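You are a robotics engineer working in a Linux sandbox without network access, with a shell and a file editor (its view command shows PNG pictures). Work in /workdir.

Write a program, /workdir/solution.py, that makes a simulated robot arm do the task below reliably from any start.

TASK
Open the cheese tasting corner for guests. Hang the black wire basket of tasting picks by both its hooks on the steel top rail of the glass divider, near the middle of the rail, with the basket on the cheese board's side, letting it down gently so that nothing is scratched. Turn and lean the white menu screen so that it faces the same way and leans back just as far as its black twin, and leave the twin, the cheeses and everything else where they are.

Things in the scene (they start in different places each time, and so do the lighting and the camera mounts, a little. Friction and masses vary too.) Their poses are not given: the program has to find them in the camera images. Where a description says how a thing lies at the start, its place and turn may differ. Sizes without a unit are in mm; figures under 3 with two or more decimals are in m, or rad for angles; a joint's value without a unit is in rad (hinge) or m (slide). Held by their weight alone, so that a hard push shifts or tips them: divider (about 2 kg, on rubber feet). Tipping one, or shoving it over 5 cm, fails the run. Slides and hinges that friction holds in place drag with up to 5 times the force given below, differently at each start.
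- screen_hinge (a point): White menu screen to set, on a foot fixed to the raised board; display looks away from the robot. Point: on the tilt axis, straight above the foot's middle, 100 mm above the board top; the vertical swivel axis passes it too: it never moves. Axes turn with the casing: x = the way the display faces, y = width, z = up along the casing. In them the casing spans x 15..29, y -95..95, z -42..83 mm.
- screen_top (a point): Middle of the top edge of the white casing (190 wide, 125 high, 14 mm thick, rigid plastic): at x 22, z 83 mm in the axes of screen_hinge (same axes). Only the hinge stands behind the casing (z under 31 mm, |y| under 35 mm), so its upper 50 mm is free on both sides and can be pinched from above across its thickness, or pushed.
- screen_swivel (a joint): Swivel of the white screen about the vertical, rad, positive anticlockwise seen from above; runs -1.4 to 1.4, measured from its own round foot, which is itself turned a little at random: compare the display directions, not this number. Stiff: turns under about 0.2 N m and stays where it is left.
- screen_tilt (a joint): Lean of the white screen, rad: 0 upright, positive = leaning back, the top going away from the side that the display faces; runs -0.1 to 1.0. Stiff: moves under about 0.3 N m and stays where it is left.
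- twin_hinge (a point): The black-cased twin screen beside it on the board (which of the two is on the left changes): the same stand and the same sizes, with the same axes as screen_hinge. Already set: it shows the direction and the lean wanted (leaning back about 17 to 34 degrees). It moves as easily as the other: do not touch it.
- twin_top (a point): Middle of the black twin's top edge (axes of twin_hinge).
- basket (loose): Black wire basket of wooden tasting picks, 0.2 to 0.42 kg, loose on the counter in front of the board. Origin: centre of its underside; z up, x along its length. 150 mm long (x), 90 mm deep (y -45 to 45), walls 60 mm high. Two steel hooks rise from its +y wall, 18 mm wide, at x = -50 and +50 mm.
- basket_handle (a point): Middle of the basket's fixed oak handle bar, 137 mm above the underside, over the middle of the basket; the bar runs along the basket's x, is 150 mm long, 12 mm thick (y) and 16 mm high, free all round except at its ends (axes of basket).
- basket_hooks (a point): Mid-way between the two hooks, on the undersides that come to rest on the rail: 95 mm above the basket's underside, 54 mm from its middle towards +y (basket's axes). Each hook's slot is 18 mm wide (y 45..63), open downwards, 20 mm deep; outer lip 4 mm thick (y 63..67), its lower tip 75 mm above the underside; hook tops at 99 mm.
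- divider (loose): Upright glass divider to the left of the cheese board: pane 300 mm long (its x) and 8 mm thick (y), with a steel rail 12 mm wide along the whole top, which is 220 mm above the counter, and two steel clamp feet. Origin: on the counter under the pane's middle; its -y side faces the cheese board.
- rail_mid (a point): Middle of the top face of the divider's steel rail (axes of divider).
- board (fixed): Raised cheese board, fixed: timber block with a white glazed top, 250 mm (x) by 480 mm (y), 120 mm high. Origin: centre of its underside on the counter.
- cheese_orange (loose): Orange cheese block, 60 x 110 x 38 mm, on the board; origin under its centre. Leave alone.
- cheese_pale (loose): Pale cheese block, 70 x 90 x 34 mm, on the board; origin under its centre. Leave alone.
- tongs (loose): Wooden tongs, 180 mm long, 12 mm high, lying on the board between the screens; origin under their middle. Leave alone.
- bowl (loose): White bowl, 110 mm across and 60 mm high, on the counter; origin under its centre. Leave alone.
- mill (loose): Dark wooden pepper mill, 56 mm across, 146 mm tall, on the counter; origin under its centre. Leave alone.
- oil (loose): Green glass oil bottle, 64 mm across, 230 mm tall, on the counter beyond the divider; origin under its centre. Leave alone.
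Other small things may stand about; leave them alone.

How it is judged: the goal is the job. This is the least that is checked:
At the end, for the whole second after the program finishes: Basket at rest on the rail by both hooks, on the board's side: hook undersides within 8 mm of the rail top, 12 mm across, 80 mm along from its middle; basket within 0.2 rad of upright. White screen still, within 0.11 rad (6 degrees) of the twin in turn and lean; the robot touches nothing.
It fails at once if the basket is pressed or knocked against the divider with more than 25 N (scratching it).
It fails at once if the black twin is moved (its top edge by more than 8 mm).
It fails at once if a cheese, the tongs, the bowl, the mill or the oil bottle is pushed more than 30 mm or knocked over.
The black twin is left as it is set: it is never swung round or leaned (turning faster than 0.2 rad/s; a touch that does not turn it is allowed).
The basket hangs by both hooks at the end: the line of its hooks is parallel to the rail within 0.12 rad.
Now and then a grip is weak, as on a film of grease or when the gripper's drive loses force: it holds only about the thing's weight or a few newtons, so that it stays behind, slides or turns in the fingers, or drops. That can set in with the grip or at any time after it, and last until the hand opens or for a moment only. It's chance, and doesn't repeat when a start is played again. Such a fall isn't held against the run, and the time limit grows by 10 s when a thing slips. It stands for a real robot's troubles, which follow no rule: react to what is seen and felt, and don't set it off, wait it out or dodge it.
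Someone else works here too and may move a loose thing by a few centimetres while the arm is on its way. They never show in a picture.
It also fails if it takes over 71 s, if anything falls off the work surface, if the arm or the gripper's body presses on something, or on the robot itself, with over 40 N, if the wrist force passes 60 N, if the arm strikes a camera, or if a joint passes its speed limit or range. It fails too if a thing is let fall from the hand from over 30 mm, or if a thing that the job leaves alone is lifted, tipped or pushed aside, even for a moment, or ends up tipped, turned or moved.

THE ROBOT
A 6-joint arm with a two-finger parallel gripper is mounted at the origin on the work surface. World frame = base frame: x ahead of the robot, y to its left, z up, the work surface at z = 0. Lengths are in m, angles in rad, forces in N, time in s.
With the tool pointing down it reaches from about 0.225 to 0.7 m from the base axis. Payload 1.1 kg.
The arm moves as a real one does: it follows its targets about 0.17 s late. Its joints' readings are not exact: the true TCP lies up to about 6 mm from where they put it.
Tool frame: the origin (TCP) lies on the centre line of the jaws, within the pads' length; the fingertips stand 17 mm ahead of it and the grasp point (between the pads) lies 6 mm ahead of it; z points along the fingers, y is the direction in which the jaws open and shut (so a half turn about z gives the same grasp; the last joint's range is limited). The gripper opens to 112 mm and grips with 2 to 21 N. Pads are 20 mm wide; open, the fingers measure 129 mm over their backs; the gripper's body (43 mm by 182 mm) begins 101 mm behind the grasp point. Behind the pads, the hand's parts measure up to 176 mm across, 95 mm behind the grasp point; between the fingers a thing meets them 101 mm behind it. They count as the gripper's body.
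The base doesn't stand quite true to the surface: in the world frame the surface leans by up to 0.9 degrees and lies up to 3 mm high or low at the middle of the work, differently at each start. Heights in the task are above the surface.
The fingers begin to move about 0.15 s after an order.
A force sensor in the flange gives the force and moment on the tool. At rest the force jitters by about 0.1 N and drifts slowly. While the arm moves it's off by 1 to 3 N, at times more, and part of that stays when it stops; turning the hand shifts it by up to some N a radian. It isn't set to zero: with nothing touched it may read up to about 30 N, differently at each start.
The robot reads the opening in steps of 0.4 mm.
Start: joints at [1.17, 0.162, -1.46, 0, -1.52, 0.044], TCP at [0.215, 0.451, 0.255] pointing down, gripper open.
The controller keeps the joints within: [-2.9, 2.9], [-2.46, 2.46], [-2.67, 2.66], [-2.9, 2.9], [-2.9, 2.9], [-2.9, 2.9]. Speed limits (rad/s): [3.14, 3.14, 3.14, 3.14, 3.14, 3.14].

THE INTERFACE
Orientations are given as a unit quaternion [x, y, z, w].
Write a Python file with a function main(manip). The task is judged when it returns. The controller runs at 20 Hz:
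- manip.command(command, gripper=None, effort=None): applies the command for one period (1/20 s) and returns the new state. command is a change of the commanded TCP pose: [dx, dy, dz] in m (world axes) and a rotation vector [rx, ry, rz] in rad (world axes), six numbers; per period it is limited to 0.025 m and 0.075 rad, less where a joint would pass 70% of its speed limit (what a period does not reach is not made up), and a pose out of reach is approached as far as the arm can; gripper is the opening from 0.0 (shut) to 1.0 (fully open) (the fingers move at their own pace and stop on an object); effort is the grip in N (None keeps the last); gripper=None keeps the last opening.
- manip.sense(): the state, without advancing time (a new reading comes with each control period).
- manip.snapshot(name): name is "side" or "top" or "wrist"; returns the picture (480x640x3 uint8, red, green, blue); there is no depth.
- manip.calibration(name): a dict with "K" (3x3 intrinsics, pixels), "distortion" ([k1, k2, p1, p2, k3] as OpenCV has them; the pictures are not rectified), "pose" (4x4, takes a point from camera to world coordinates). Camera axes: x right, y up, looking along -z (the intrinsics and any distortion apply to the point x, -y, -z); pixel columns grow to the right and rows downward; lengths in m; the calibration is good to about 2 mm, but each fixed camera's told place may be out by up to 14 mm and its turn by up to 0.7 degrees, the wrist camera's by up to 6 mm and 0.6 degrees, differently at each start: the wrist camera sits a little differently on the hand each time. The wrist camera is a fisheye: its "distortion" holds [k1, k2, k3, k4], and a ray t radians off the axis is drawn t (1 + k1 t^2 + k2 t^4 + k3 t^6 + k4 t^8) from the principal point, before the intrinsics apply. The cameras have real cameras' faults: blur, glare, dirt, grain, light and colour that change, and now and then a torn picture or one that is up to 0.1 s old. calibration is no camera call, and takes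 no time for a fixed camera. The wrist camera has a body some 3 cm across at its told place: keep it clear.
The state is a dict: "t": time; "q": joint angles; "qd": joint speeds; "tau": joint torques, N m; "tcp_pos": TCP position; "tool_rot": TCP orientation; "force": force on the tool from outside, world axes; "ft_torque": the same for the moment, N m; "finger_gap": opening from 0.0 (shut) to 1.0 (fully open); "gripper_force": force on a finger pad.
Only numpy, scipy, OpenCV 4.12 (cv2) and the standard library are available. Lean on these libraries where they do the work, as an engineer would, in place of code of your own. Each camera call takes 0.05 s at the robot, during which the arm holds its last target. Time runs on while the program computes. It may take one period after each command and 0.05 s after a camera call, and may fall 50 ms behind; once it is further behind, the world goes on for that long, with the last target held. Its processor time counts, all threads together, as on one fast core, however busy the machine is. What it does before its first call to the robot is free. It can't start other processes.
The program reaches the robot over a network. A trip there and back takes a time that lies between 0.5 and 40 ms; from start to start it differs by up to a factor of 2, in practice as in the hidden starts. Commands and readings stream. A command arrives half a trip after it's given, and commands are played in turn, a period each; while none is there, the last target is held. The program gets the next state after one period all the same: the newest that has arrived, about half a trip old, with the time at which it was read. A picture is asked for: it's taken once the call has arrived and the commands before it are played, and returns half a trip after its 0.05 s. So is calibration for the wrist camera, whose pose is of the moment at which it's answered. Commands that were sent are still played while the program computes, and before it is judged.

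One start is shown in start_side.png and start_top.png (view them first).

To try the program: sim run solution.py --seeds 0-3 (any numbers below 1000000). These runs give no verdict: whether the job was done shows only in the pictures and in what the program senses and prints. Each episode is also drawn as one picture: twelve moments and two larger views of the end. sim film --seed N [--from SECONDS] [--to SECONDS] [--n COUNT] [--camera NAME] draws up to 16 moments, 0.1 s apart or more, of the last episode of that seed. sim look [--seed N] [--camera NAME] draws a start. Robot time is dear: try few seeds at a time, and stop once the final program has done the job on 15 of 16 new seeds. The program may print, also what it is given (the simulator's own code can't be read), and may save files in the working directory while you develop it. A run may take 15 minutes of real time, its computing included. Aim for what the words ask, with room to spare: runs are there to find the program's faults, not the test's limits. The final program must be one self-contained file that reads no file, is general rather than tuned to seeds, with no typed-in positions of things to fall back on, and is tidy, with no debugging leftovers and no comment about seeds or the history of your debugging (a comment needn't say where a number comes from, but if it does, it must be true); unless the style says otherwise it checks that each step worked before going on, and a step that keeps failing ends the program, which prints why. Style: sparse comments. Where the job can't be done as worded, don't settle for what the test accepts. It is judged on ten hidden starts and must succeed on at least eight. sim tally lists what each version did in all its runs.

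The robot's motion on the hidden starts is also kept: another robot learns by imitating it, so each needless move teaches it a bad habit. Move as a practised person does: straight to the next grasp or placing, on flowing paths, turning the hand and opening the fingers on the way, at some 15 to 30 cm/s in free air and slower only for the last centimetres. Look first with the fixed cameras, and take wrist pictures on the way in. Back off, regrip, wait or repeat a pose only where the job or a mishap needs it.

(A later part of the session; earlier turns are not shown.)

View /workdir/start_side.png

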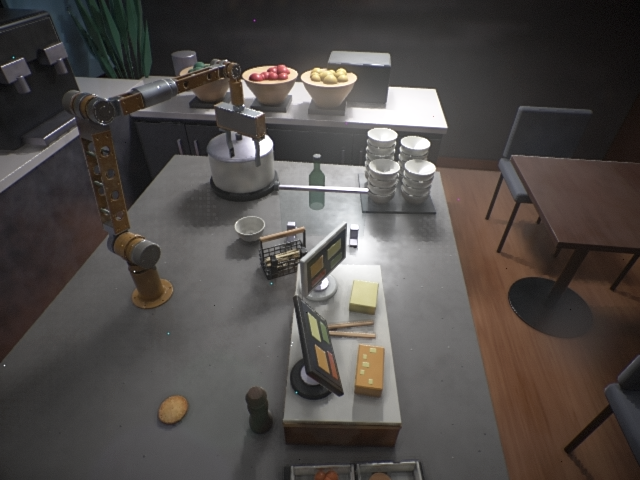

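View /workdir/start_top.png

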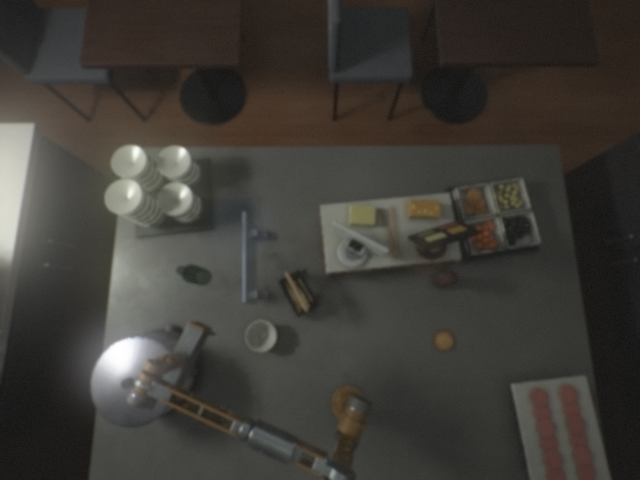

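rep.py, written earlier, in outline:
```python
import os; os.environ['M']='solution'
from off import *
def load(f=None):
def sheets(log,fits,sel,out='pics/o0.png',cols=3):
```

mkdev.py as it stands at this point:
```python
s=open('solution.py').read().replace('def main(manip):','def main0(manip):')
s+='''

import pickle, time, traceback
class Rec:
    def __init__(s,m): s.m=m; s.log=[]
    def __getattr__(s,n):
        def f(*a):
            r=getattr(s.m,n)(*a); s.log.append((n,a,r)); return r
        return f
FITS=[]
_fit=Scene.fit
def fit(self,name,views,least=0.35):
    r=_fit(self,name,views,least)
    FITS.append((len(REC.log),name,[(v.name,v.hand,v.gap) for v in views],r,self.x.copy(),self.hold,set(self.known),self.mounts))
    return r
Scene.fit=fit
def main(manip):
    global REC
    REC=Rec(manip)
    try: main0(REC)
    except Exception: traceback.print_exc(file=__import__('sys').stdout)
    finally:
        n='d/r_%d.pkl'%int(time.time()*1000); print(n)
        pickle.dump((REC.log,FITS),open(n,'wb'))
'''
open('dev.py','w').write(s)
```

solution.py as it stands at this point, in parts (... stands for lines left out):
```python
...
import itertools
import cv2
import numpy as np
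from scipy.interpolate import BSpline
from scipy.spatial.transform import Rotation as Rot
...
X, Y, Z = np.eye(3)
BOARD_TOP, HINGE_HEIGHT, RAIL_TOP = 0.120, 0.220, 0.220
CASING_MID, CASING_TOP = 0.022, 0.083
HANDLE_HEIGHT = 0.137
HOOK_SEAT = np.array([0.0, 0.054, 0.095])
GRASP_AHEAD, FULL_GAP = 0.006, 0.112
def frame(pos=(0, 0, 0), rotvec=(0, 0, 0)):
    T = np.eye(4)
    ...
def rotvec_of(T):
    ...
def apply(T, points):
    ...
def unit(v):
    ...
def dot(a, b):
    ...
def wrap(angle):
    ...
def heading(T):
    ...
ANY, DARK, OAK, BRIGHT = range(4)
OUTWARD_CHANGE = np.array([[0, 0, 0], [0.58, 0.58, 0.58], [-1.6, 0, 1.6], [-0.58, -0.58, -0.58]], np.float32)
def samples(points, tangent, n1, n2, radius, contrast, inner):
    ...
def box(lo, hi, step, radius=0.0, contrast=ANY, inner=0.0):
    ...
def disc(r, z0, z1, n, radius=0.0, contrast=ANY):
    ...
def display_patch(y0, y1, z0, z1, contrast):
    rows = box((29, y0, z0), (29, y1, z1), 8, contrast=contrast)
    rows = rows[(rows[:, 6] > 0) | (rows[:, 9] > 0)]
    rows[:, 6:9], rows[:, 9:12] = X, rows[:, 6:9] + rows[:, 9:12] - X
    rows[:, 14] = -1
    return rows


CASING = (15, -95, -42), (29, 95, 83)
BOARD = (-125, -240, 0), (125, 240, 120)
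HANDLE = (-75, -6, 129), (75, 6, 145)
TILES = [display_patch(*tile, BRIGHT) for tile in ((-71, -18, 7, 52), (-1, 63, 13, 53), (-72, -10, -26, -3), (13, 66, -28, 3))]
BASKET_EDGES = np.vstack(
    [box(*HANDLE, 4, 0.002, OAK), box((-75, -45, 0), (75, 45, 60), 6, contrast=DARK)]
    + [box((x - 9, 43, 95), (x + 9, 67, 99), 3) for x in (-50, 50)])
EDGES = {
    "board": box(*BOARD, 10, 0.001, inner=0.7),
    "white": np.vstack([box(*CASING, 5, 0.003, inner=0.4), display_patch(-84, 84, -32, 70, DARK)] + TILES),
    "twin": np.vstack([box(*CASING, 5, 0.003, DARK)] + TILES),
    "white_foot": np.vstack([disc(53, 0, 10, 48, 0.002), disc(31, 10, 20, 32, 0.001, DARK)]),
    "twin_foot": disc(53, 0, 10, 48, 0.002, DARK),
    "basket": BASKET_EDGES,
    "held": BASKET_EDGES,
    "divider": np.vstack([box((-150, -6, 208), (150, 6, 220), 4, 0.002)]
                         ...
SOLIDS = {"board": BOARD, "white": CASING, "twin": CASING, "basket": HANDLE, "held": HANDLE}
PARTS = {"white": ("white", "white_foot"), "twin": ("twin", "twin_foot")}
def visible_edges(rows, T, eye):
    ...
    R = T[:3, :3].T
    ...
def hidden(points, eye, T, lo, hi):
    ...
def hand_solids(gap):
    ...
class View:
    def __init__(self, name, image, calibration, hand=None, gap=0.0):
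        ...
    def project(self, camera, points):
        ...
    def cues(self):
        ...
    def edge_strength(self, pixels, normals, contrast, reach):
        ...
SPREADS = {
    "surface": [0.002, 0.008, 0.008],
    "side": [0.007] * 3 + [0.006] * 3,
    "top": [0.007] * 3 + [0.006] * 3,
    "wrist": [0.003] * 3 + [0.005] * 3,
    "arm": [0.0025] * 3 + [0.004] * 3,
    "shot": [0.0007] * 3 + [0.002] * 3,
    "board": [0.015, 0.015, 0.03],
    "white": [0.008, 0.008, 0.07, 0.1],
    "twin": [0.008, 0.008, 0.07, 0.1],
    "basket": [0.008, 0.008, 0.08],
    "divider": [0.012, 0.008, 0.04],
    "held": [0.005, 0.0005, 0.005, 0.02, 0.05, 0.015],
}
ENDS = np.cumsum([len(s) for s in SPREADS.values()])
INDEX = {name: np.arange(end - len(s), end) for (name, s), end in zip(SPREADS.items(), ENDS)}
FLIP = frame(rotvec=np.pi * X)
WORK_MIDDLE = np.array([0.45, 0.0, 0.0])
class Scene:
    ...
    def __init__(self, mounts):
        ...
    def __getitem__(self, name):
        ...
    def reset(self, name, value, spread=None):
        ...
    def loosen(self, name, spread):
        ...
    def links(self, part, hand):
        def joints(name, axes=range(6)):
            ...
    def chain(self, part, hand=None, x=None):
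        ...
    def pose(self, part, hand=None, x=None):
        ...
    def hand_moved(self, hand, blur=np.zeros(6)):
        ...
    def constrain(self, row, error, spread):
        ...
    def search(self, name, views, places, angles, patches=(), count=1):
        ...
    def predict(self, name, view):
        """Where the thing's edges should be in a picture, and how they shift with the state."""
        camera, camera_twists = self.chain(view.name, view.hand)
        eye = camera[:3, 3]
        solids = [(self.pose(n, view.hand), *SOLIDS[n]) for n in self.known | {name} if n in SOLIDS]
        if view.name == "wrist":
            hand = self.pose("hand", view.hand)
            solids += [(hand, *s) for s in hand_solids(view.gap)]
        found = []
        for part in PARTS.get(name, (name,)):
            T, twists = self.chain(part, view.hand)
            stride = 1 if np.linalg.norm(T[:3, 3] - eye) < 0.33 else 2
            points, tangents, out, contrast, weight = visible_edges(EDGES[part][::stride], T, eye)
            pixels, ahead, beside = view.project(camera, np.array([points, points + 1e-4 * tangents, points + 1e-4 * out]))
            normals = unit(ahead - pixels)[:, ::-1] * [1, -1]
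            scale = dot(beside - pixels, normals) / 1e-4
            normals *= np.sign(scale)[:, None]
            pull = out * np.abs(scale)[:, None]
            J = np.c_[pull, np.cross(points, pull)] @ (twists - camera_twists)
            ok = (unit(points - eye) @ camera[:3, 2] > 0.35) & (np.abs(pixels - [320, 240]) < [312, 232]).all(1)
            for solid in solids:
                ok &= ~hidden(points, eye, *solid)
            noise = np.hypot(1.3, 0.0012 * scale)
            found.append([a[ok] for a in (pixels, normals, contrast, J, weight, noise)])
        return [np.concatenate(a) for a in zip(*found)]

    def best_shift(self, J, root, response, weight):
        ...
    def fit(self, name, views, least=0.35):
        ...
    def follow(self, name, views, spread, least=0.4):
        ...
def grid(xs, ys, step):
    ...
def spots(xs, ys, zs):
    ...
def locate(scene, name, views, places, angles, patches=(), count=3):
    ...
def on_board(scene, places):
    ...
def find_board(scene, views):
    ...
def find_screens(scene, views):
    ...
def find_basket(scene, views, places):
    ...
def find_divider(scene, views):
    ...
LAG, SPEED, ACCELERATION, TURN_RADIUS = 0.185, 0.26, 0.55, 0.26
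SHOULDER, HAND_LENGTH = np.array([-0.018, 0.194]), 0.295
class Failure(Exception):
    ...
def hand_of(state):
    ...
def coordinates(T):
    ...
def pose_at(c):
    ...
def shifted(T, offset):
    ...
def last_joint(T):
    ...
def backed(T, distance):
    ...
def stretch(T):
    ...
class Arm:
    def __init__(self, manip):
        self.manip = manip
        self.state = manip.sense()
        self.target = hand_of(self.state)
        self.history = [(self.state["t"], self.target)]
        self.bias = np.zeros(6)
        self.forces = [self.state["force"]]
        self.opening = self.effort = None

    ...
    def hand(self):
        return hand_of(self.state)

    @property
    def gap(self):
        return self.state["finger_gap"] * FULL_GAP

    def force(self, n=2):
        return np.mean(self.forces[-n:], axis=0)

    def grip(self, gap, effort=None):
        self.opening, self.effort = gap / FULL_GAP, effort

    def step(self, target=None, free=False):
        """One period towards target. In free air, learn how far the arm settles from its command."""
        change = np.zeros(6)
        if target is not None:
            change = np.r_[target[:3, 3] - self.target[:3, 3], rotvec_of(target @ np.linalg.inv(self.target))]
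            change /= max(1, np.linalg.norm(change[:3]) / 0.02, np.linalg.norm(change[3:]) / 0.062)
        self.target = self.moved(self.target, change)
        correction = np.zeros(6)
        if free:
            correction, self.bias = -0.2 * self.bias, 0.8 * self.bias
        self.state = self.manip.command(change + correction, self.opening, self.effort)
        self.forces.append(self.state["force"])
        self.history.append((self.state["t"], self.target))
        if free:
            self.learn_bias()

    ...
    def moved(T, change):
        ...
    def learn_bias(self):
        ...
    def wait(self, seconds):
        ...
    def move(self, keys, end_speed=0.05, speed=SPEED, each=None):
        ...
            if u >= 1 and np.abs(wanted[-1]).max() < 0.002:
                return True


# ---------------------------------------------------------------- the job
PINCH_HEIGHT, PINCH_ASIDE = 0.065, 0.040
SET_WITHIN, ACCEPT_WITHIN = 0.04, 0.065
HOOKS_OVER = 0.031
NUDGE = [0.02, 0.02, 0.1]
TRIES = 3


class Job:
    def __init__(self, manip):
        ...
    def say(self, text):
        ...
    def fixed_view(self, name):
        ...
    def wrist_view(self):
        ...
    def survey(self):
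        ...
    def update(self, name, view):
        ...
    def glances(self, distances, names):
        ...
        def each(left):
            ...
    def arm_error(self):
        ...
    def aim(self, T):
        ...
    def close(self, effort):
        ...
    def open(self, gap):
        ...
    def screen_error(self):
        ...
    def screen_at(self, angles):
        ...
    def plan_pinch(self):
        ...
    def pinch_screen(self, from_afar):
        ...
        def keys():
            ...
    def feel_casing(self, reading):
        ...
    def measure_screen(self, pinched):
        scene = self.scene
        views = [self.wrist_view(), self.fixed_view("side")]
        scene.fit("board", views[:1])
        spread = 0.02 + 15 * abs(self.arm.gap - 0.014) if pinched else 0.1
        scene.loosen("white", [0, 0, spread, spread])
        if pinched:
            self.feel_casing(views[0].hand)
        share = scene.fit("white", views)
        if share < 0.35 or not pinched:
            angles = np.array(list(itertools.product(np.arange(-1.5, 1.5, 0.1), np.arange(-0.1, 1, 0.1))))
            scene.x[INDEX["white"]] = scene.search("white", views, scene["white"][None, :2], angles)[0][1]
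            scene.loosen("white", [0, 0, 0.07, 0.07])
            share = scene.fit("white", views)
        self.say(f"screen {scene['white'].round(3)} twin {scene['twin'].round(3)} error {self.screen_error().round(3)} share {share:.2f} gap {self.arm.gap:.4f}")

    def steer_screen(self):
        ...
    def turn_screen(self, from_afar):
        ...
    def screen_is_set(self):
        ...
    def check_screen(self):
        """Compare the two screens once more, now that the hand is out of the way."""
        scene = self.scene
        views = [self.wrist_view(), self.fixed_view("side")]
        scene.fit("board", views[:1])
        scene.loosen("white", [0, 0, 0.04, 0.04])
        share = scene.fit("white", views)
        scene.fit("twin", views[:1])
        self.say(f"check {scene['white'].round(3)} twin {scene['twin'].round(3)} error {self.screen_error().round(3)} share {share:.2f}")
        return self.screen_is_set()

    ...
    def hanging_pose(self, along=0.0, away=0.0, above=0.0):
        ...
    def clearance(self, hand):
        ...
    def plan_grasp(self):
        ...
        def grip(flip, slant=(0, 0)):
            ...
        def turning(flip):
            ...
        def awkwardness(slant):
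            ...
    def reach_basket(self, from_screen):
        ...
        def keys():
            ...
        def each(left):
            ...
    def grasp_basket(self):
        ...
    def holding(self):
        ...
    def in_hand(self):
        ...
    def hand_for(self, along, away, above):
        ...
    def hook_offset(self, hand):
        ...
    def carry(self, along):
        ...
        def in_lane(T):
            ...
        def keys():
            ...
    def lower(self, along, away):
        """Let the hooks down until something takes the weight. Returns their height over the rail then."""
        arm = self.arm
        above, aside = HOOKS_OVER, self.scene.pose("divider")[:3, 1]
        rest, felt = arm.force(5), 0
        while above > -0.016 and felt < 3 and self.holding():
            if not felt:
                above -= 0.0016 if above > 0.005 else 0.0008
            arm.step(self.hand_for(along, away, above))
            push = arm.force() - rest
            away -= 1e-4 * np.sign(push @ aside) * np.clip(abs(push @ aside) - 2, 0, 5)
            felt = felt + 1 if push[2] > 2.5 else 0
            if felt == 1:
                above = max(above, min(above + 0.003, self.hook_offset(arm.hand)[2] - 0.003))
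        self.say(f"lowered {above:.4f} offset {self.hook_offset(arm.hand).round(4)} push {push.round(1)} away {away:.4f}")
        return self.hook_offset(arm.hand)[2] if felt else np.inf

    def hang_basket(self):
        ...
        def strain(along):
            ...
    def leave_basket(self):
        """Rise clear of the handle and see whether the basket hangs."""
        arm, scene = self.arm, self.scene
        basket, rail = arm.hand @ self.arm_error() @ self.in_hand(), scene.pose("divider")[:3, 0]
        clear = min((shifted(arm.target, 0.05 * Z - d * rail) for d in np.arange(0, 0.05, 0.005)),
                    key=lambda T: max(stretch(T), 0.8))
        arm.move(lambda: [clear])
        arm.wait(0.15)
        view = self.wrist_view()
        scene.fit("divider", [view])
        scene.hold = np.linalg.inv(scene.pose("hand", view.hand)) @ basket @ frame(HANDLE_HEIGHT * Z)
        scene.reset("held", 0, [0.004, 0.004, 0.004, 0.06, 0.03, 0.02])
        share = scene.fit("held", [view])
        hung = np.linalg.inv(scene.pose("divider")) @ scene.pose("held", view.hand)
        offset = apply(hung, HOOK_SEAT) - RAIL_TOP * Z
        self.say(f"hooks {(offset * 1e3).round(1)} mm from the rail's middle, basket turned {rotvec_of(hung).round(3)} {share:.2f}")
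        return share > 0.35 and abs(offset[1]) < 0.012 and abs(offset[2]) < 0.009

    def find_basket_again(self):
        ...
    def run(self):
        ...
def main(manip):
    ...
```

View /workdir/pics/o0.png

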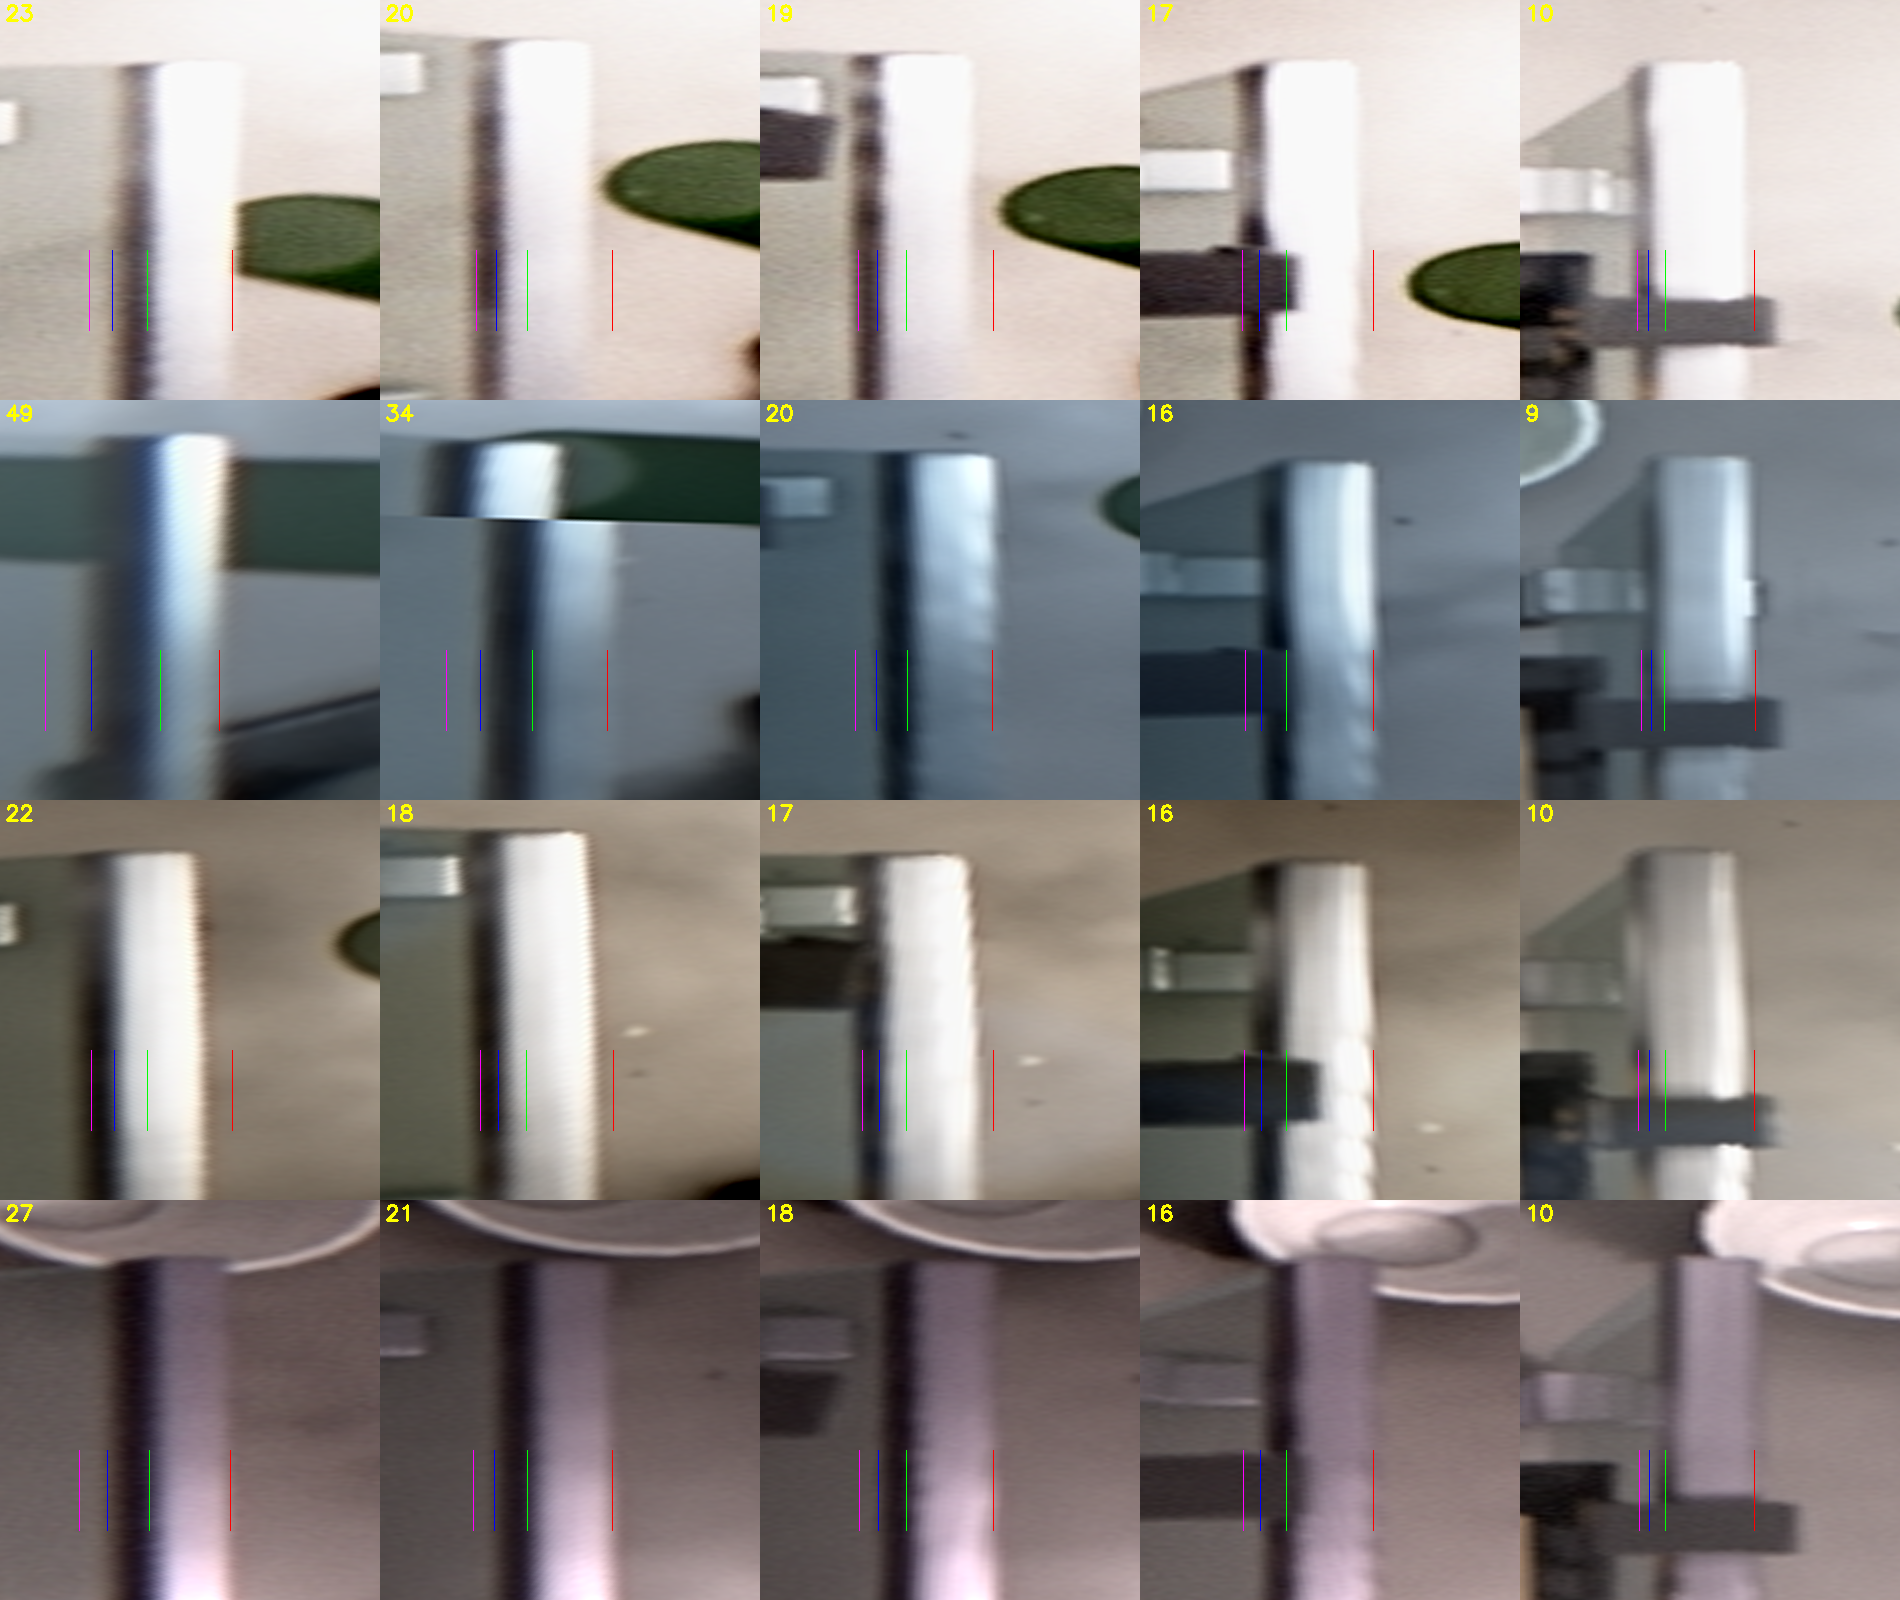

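```bash
cd /workdir; cat > st.py <<'E'
from rep import *
for f in sorted(glob.glob('d/r_*'))[int(sys.argv[1]):]:
    log,fits=load(f); print(f)
    C=None;on=False;k=0
    cm=[l for l in log if l[0]=='command']
    C=handT(cm[0][2]); off=None
    for i,(n,a,r) in enumerate(cm):
        C=Arm.moved(C,np.array(a[0])); H=handT(r)
        e=np.r_[H[:3,3]-C[:3,3],rotvec_of(H@np.linalg.inv(C))]
        if r['gripper_force']>15 and not on and off is None: on=True; off=e; F0=cm[i-4][2]['force']; M0=cm[i-4][2]['ft_torque']
        if on and r['gripper_force']<5: break
        if on:
            k+=1
            if k%8==0 or cm[i+1][2]['t']-r['t']>.12: R=H[:3,:3]; print('%.2f'%r['t'],'e',((e-off)[:3]@R*1e3).round(1),((e-off)[3:]@R*1e3).round(0),'F',((r['force']-F0)@R).round(1),'M',((r['ft_torque']-M0)@R).round(2),'gap %.1f'%(r['finger_gap']*112))
E
python3 st.py 1
```

```text
d/r_1799219637593.pkl
5.08 e [ 0.  -0.1 -0. ] [-2. -1. -1.] F [1.1 1.5 0.9] M [-0.53  0.08  0.  ] gap 14.2
5.48 e [-0.6  2.3  0.3] [ 7. -4. 36.] F [4.5 3.1 1. ] M [-0.93  0.81 -0.01] gap 14.2
5.88 e [-1.5 10.5  2.1] [ 22. -16. 131.] F [6.  7.1 1.6] M [-0.85  1.    0.31] gap 14.2
6.28 e [ 0.3 11.2  3. ] [ 32. -35. 160.] F [4.9 3.8 2.3] M [-0.82  0.77  0.2 ] gap 14.2
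6.68 e [2.3 8.3 3. ] [ 31. -43. 134.] F [4.6 3.1 2.7] M [-0.68  0.35  0.05] gap 14.2
7.08 e [3.  3.3 1.4] [ 16. -24.  67.] F [3.4 0.6 1.6] M [-0.45  0.02  0.07] gap 14.2
7.48 e [ 2.7 -0.5 -0.3] [ 1.  1. 15.] F [2.8 0.2 1.7] M [-0.35 -0.08  0.07] gap 14.2
d/r_1799219639782.pkl
5.17 e [-0.  -0.5 -0. ] [0. 0. 1.] F [4.9 4.5 2. ] M [-0.53  0.97  0.02] gap 14.6
5.58 e [-0.4  2.1  0.4] [10. -3. 34.] F [3.4 3.  0.1] M [-0.4  0.7  0.1] gap 14.6
5.97 e [-2.3 13.1  2.5] [ 22. -18. 121.] F [4.1 9.1 2.6] M [-1.31  1.02  0.61] gap 15.7
6.38 e [ 0.3 15.3  4.2] [ 32. -36. 148.] F [ 5.7 10.4  6.1] M [-1.97  0.88  0.46] gap 16.5
6.78 e [ 4.8 11.4  5. ] [ 34. -43. 113.] F [ 2.7 10.1  7.6] M [-1.99  0.22  0.2 ] gap 16.1
7.17 e [6.4 6.4 3.9] [ 19. -20.  51.] F [3.6 8.4 7.7] M [-1.65  0.08  0.15] gap 15.7
7.58 e [6.3 2.7 2.3] [2. 7. 2.] F [2.8 7.7 7.7] M [-1.51 -0.    0.13] gap 15.7
8.13 e [7.4 3.5 3.4] [ -8. -19.  39.] F [2.3 7.7 9.1] M [-1.7  -0.02  0.09] gap 15.3
8.48 e [6.9 2.1 2.4] [-1.  6.  3.] F [1.5 8.3 9.4] M [-1.71 -0.05  0.12] gap 15.3
8.69 e [6.8 2.  2.3] [-1.  8.  1.] F [1.3 8.2 8.9] M [-1.68 -0.08  0.1 ] gap 15.3
d/r_1799219641693.pkl
4.76 e [-0.1  0.1 -0. ] [0. 0. 1.] F [0.2 1.5 1.2] M [0.12 0.19 0.08] gap 14.2
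5.17 e [-0.6  2.3  0.3] [ 6. -2. 33.] F [ 0.8  1.9 -0.9] M [0.04 0.34 0.23] gap 14.2
5.57 e [-3.7 12.5  1.8] [ 10. -12. 115.] F [ 1.8  3.4 -0.7] M [-0.36  0.4   0.68] gap 15.3
5.97 e [-1.8 12.6  3.4] [ 19. -31. 146.] F [3.4 3.3 0.2] M [-0.41  0.4   0.64] gap 16.1
6.37 e [2.5 8.5 4.2] [ 25. -41. 122.] F [4.2 3.  0.5] M [-0.29  0.13  0.52] gap 16.1
6.77 e [5.8 3.6 3.6] [ 22. -23.  65.] F [5.  4.5 1.7] M [-0.22  0.35  0.44] gap 16.1
7.17 e [ 6.8 -1.   1.7] [11. 10.  1.] F [5.7 3.5 0. ] M [-0.14  0.41  0.37] gap 16.1
7.27 e [ 6.7 -1.3  1.5] [10. 12. -3.] F [ 6.1  2.8 -0.7] M [-0.13  0.37  0.4 ] gap 16.1
7.72 e [7.1 1.8 3.2] [ 13. -13.  45.] F [5.5 3.2 1. ] M [-0.08  0.49  0.44] gap 16.5
8.12 e [ 8.  -0.1  2.3] [12.  9. 11.] F [ 7.5  3.2 -1. ] M [0.03 0.65 0.45] gap 16.5
8.27 e [ 8.  -0.7  2. ] [11. 15.  0.] F [ 7.2  2.3 -0.7] M [0.01 0.63 0.43] gap 16.5
d/r_1799219644352.pkl
6.09 e [0.  0.1 0. ] [0. 0. 0.] F [ 0.1 -3.6 -1.3] M [ 0.65 -0.04  0.01] gap 14.2
6.58 e [-0.7  3.1  0.3] [-7. -5. 52.] F [ 0.  -3.5 -2. ] M [ 0.88 -0.08  0.38] gap 14.2
6.97 e [-2.7 11.4  1.7] [-24. -19. 134.] F [0.1 1.1 1.5] M [-0.03 -0.01  0.59] gap 14.9
7.38 e [-2.5 14.4  3.6] [-28. -37. 156.] F [-1.1  4.9  2.2] M [-0.33 -0.19  0.52] gap 16.1
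7.78 e [-0.9 11.5  3.8] [-19. -33. 111.] F [-1.   1.6  4.5] M [-0.05 -0.3   0.59] gap 16.1
8.18 e [0.5 5.7 2.6] [-7. -9. 20.] F [-2.1  2.   2.6] M [-0.14 -0.43  0.48] gap 16.1
8.38 e [0.7 4.7 2.4] [-5. -3.  1.] F [-2.5  2.1  3.6] M [-0.17 -0.41  0.44] gap 16.1
8.76 e [0.4 7.3 3. ] [ 6. -9. 32.] F [-1.4  1.8  3.5] M [-0.03 -0.35  0.51] gap 16.1
9.16 e [0.6 6.9 3.1] [ 3. -3. 14.] F [0.8 1.4 1.6] M [ 0.02 -0.05  0.56] gap 16.5
9.31 e [0.7 5.8 2.8] [-1.  1.  1.] F [0.4 1.1 1.1] M [ 0.05 -0.1   0.55] gap 16.5
```

```bash
cd /workdir; cat > ed.py <<'E'
s=open('solution.py').read()
def rep(a,b):
    global s
    assert a in s,a
    s=s.replace(a,b)
def between(a,b,new):
    global s
    i=s.index(a); j=s.index(b,i); s=s[:i]+new+s[j:]
def save(): open('solution.py','w').write(s)
E
python3 - <<'E'
exec(open('ed.py').read())
rep('''EDGES = {''','''RAIL_EDGES = box((-150, -6, 208), (150, 6, 220), 4, 0.001, inner=1.0)
RAIL_EDGES[RAIL_EDGES[:, 2] < 0.21, 13] = DARK
EDGES = {''')
between('''    "divider": np.vstack([box((-150''','''}
SOLIDS''','''    "divider": np.vstack([RAIL_EDGES] + [box((x - 13, -50, 0), (x + 13, 50, 10), 10, 0.001) for x in (-112, 112)]),
''')
rep('''        if view.name == "wrist":
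            hand = self''','''        if "held" in self.known and name != "held":
            solids += [(self.pose("held", view.hand), *s) for s in [WALLS] + HOOKS]
        if view.name == "wrist":
            hand = self''')
rep('''TILES = [''','''WALLS = (-75, -45, 0), (75, 45, 60)
HOOKS = [((x - 9, 43, 95), (x + 9, 67, 99)) for x in (-50, 50)]
TILES = [''')
between("BASKET_EDGES = ","RAIL_EDGES =","BASKET_EDGES = np.vstack([box(*HANDLE, 4, 0.002, OAK), box(*WALLS, 6, contrast=DARK)] + [box(*h, 3) for h in HOOKS])\n")
rep('''        views = [self.wrist_view(), self.fixed_view("side")]
        scene.fit("board", views[:1])
''','''        views = [self.wrist_view(), self.fixed_view("side")]
        scene.loosen("arm", ARM_FLEX)
        scene.fit("board", views[:1])
''')
rep("HOOKS_OVER = 0.031","HOOKS_OVER, SENSOR_TO_HOOKS = 0.031, 0.3\nARM_FLEX = [0.002] * 3 + [0.005] * 3")
rep('self.forces = [self.state["force"]]','self.wrenches = []')
rep('self.forces.append(self.state["force"])','self.wrenches.append(np.r_[self.state["force"], self.state["ft_torque"]])')
rep('''    def force(self, n=2):
        return np.mean(self.forces[-n:], axis=0)''','''    def wrench(self, n=2):
        return np.mean(self.wrenches[-n:], axis=0)

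    def force(self, n=2):
        return self.wrench(n)[:3]''')
between("        above, aside = HOOKS_OVER","            felt = felt + 1",'''        above, rail = HOOKS_OVER, self.scene.pose("divider")[:3, 0]
        rest, felt = arm.wrench(6), 0
        while above > -0.016 and felt < 3 and self.holding():
            if not felt:
                above -= 0.0016 if above > 0.005 else 0.0008
            arm.step(self.hand_for(along, away, above))
            push = arm.wrench() - rest
            # The moment shows a sideways rub far more clearly than the force does.
            rub = (push[3:] @ rail - HOOK_SEAT[1] * push[2]) / SENSOR_TO_HOOKS
            away = np.clip(away - 0.0003 * np.sign(rub) * np.clip(abs(rub) - 0.6, 0, 1.5), -0.006, 0.006)
''')
between("        basket, rail = arm.hand","        clear = min",'''        along, rail = self.hook_offset(arm.hand)[0], scene.pose("divider")[:3, 0]
''')
rep('''        scene.hold = np.linalg.inv(scene.pose("hand", view.hand)) @ basket @ frame(HANDLE_HEIGHT * Z)
        scene.reset("held", 0, [0.004, 0.004, 0.004, 0.06, 0.03, 0.02])''','''        resting = self.hanging_pose(along, 0.002) @ frame(HOOK_SEAT, 0.07 * X) @ frame(-HOOK_SEAT)
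        scene.hold = np.linalg.inv(scene.pose("hand", view.hand)) @ resting @ frame(HANDLE_HEIGHT * Z)
        scene.reset("held", 0, [0.004, 0.003, 0.004, 0.03, 0.03, 0.02])''')
save()
E
python3 mkdev.py; sim run dev.py --seeds 10-15
```

```text
seed 10: ran (20.92 s, 1.07 s of it while the program computed)
  peaks (forces smoothed over 0.04 s; joint_speed as a share of its limit): {'wrist_N': 12.28, 'joint_speed': 0.26}
  printed:
      0.0 s  survey {'board': 1.15, 'screens': 0.69, 'basket': 1.19, 'divider': 0.87}
      5.5 s  screen [ 0.626  0.07  -0.678  0.105] twin [ 0.605 -0.219  0.224  0.348] error [0.902 0.242] share 0.63 gap 0.0142
      7.8 s  screen [0.626 0.07  0.108 0.32 ] twin [ 0.605 -0.219  0.224  0.349] error [0.116 0.029] share 0.77 gap 0.0157
      8.8 s  screen [0.626 0.07  0.208 0.346] twin [ 0.605 -0.219  0.224  0.349] error [0.016 0.004] share 0.74 gap 0.0157
     10.0 s  check [0.626 0.07  0.207 0.34 ] twin [ 0.605 -0.219  0.224  0.35 ] error [0.017 0.01 ] share 0.68
     12.3 s  basket [ 0.424 -0.119 -1.324] 0.68 clear 0.058 [ 0.43 -0.12  0.14 -0.    0.02  1.82]
     16.7 s  divider [0.521 0.372 0.079] held [ 0.0008  0.0002  0.0021 -0.0056  0.0133  0.0027] along 0.0 0.75 0.73
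     18.4 s  lowered -0.0044 offset [ 0.0019  0.0014 -0.0016] push [-0.6 -0.7  5.2  0.1  0.4  0. ] away 0.0000
     19.6 s  hooks [ 0.7 -3.5 -0.6] mm from the rail's middle, basket turned [0.076 0.003 0.01 ] 0.77
     19.6 s  done
    d/r_1799219798038.pkl
seed 11: ran (22.16 s, 1.09 s of it while the program computed)
  peaks (forces smoothed over 0.04 s; joint_speed as a share of its limit): {'wrist_N': 9.02, 'joint_speed': 0.35}
  printed:
      0.0 s  survey {'board': 1.04, 'screens': 0.71, 'basket': 1.11, 'divider': 0.64}
      6.0 s  screen [ 0.607 -0.156 -1.071  0.023] twin [0.643 0.117 0.183 0.48 ] error [1.254 0.457] share 0.65 gap 0.0142
      9.0 s  screen [ 0.607 -0.155  0.145  0.442] twin [0.643 0.118 0.183 0.48 ] error [0.038 0.038] share 0.65 gap 0.0146
     10.3 s  check [ 0.608 -0.155  0.136  0.432] twin [0.643 0.118 0.181 0.482] error [0.045 0.049] share 0.64
     13.2 s  basket [ 0.429 -0.169 -0.168] 0.61 clear 0.073 [ 0.43 -0.17  0.13 -0.01 -0.   -0.17]
     17.8 s  divider [ 0.519  0.418 -0.087] held [-0.0012 -0.0005  0.0001  0.0148 -0.0122  0.0014] along 0.0 0.79 0.72
     19.6 s  lowered -0.0060 offset [ 0.0015  0.0008 -0.0026] push [-0.4 -0.7  5.1  0.  -0.   0. ] away 0.0001
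     20.8 s  hooks [ 2.5 -2.  -3.3] mm from the rail's middle, basket turned [ 0.066 -0.005 -0.004] 0.86
     20.8 s  done
    d/r_1799219798348.pkl
seed 12: ran (21.7 s, 1.26 s of it while the program computed)
  peaks (forces smoothed over 0.04 s; joint_speed as a share of its limit): {'wrist_N': 9.91, 'joint_speed': 0.28}
  printed:
      0.0 s  survey {'board': 1.06, 'screens': 0.69, 'basket': 1.06, 'divider': 0.82}
      5.6 s  screen [ 0.632  0.114 -1.075  0.071] twin [ 0.604 -0.17   0.056  0.437] error [1.131 0.366] share 0.68 gap 0.0146
      8.3 s  screen [0.632 0.114 0.027 0.393] twin [ 0.604 -0.171  0.056  0.437] error [0.029 0.044] share 0.69 gap 0.0149
      9.2 s  screen [0.633 0.114 0.046 0.438] twin [ 0.605 -0.171  0.056  0.437] error [ 0.01  -0.002] share 0.70 gap 0.0149
     10.4 s  check [0.632 0.114 0.043 0.433] twin [ 0.604 -0.171  0.056  0.437] error [0.012 0.004] share 0.65
     13.3 s  basket [ 0.421 -0.079 -0.128] 0.77 clear 0.065 [ 0.42 -0.08  0.14 -0.01 -0.01 -0.13]
     17.7 s  divider [0.516 0.396 0.072] held [ 0.0011 -0.      0.0049 -0.0011  0.0023  0.0053] along 0.0 0.83 0.74
     19.1 s  lowered -0.0004 offset [0.002  0.0011 0.0024] push [-0.1 -1.   4.6 -0.   0.3  0. ] away 0.0001
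     20.3 s  hooks [ 0.7 -2.3  1.2] mm from the rail's middle, basket turned [0.075 0.001 0.002] 0.67
     20.3 s  done
    d/r_1799219797848.pkl
seed 13: ran (21.47 s, 0.92 s of it while the program computed)
  peaks (forces smoothed over 0.04 s; joint_speed as a share of its limit): {'wrist_N': 9.18, 'joint_speed': 0.41}; upsets: ['basket was moved 32 mm at 11.0 s']
  printed:
      0.0 s  survey {'board': 1.01, 'screens': 0.86, 'basket': 1.11, 'divider': 0.87}
      5.2 s  screen [ 0.646  0.106 -0.987  0.132] twin [ 0.617 -0.172  0.103  0.441] error [1.09  0.309] share 0.63 gap 0.0146
      7.8 s  screen [0.645 0.106 0.009 0.382] twin [ 0.617 -0.172  0.103  0.441] error [0.095 0.059] share 0.62 gap 0.0157
      8.8 s  screen [0.645 0.106 0.087 0.412] twin [ 0.617 -0.172  0.103  0.44 ] error [0.016 0.028] share 0.68 gap 0.0157
      9.9 s  check [0.645 0.106 0.086 0.426] twin [ 0.617 -0.172  0.103  0.441] error [0.017 0.015] share 0.66
     12.1 s  basket [ 0.432 -0.018  2.785] 0.60 clear 0.149 [ 0.43 -0.02  0.14 -0.    0.    2.79]
     17.4 s  divider [0.491 0.364 0.049] held [-0.0012  0.0001  0.0031 -0.0021 -0.0167 -0.0016] along 0.0 0.86 0.67
     18.9 s  lowered -0.0020 offset [0.0009 0.0015 0.0012] push [-0.2 -0.3  5.   0.2  0.1  0. ] away 0.0000
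     20.1 s  hooks [ 1.6 -2.7  0.7] mm from the rail's middle, basket turned [ 0.075 -0.008 -0.002] 0.72
     20.1 s  done
    d/r_1799219798933.pkl
seed 14: ran (21.37 s, 0.92 s of it while the program computed)
  peaks (forces smoothed over 0.04 s; joint_speed as a share of its limit): {'wrist_N': 9.13, 'joint_speed': 0.45}
  printed:
      0.0 s  survey {'board': 0.91, 'screens': 0.76, 'basket': 1.05, 'divider': 0.88}
      6.0 s  screen [ 0.648 -0.195 -0.56   0.023] twin [0.623 0.083 0.122 0.361] error [0.682 0.337] share 0.56 gap 0.0142
      8.0 s  screen [ 0.648 -0.195  0.046  0.315] twin [0.623 0.084 0.122 0.361] error [0.076 0.046] share 0.50 gap 0.0153
      8.9 s  screen [ 0.648 -0.195  0.125  0.364] twin [0.623 0.084 0.122 0.361] error [-0.003 -0.003] share 0.53 gap 0.0153
     10.1 s  check [ 0.648 -0.195  0.119  0.359] twin [0.623 0.084 0.122 0.364] error [0.002 0.005] share 0.59
     12.2 s  basket [ 0.443 -0.015 -2.17 ] 0.68 clear 0.094 [ 0.44 -0.02  0.13 -0.01 -0.01  0.97]
     17.2 s  divider [0.491 0.432 0.111] held [ 0.0012  0.0002  0.0028 -0.0201  0.0046 -0.001 ] along 0.0 0.69 0.75
     18.8 s  lowered -0.0036 offset [ 0.0015  0.001  -0.0002] push [-0.7 -1.4  5.  -0.2  0.3 -0. ] away 0.0006
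     20.1 s  hooks [ 0.5 -4.1  2.5] mm from the rail's middle, basket turned [0.078 0.004 0.003] 0.66
     20.1 s  done
    d/r_1799219833727.pkl
seed 15: ran (20.67 s, 0.81 s of it while the program computed)
  peaks (forces smoothed over 0.04 s; joint_speed as a share of its limit): {'wrist_N': 8.33, 'joint_speed': 0.39}
  printed:
      0.0 s  survey {'board': 1.09, 'screens': 0.87, 'basket': 1.22, 'divider': 0.81}
      6.0 s  screen [ 0.642 -0.198 -0.71  -0.007] twin [0.666 0.087 0.292 0.415] error [1.002 0.422] share 0.63 gap 0.0142
      8.5 s  screen [ 0.641 -0.199  0.267  0.371] twin [0.665 0.087 0.292 0.415] error [0.025 0.045] share 0.66 gap 0.0146
      9.3 s  screen [ 0.641 -0.199  0.276  0.386] twin [0.665 0.087 0.292 0.414] error [0.015 0.029] share 0.68 gap 0.0149
     10.5 s  check [ 0.641 -0.199  0.274  0.382] twin [0.665 0.087 0.29  0.417] error [0.016 0.035] share 0.68
     12.3 s  basket [ 0.44  -0.162 -1.042] 0.53 clear 0.080 [ 0.44 -0.16  0.13 -0.    0.    2.1 ]
     16.8 s  divider [ 0.581  0.348 -0.103] held [ 0.0026 -0.0003  0.0029 -0.0012  0.0074  0.001 ] along 0.0 0.68 0.65
     18.1 s  lowered 0.0004 offset [0.001  0.0014 0.0038] push [-2.2 -1.5  5.8 -0.3  0.4 -0.1] away 0.0014
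     19.4 s  hooks [ 1.9 -4.1  4.2] mm from the rail's middle, basket turned [ 0.085 -0.006  0.001] 0.75
     19.4 s  done
    d/r_1799219832952.pkl
seed 10 drawn, picture: /workdir/pics/film_20_10.png
seed 11 drawn, picture: /workdir/pics/film_20_11.png
seed 12 drawn, picture: /workdir/pics/film_20_12.png
seed 13 drawn, picture: /workdir/pics/film_20_13.png
seed 14 drawn, picture: /workdir/pics/film_20_14.png
seed 15 drawn, picture: /workdir/pics/film_20_15.png
6 run
```

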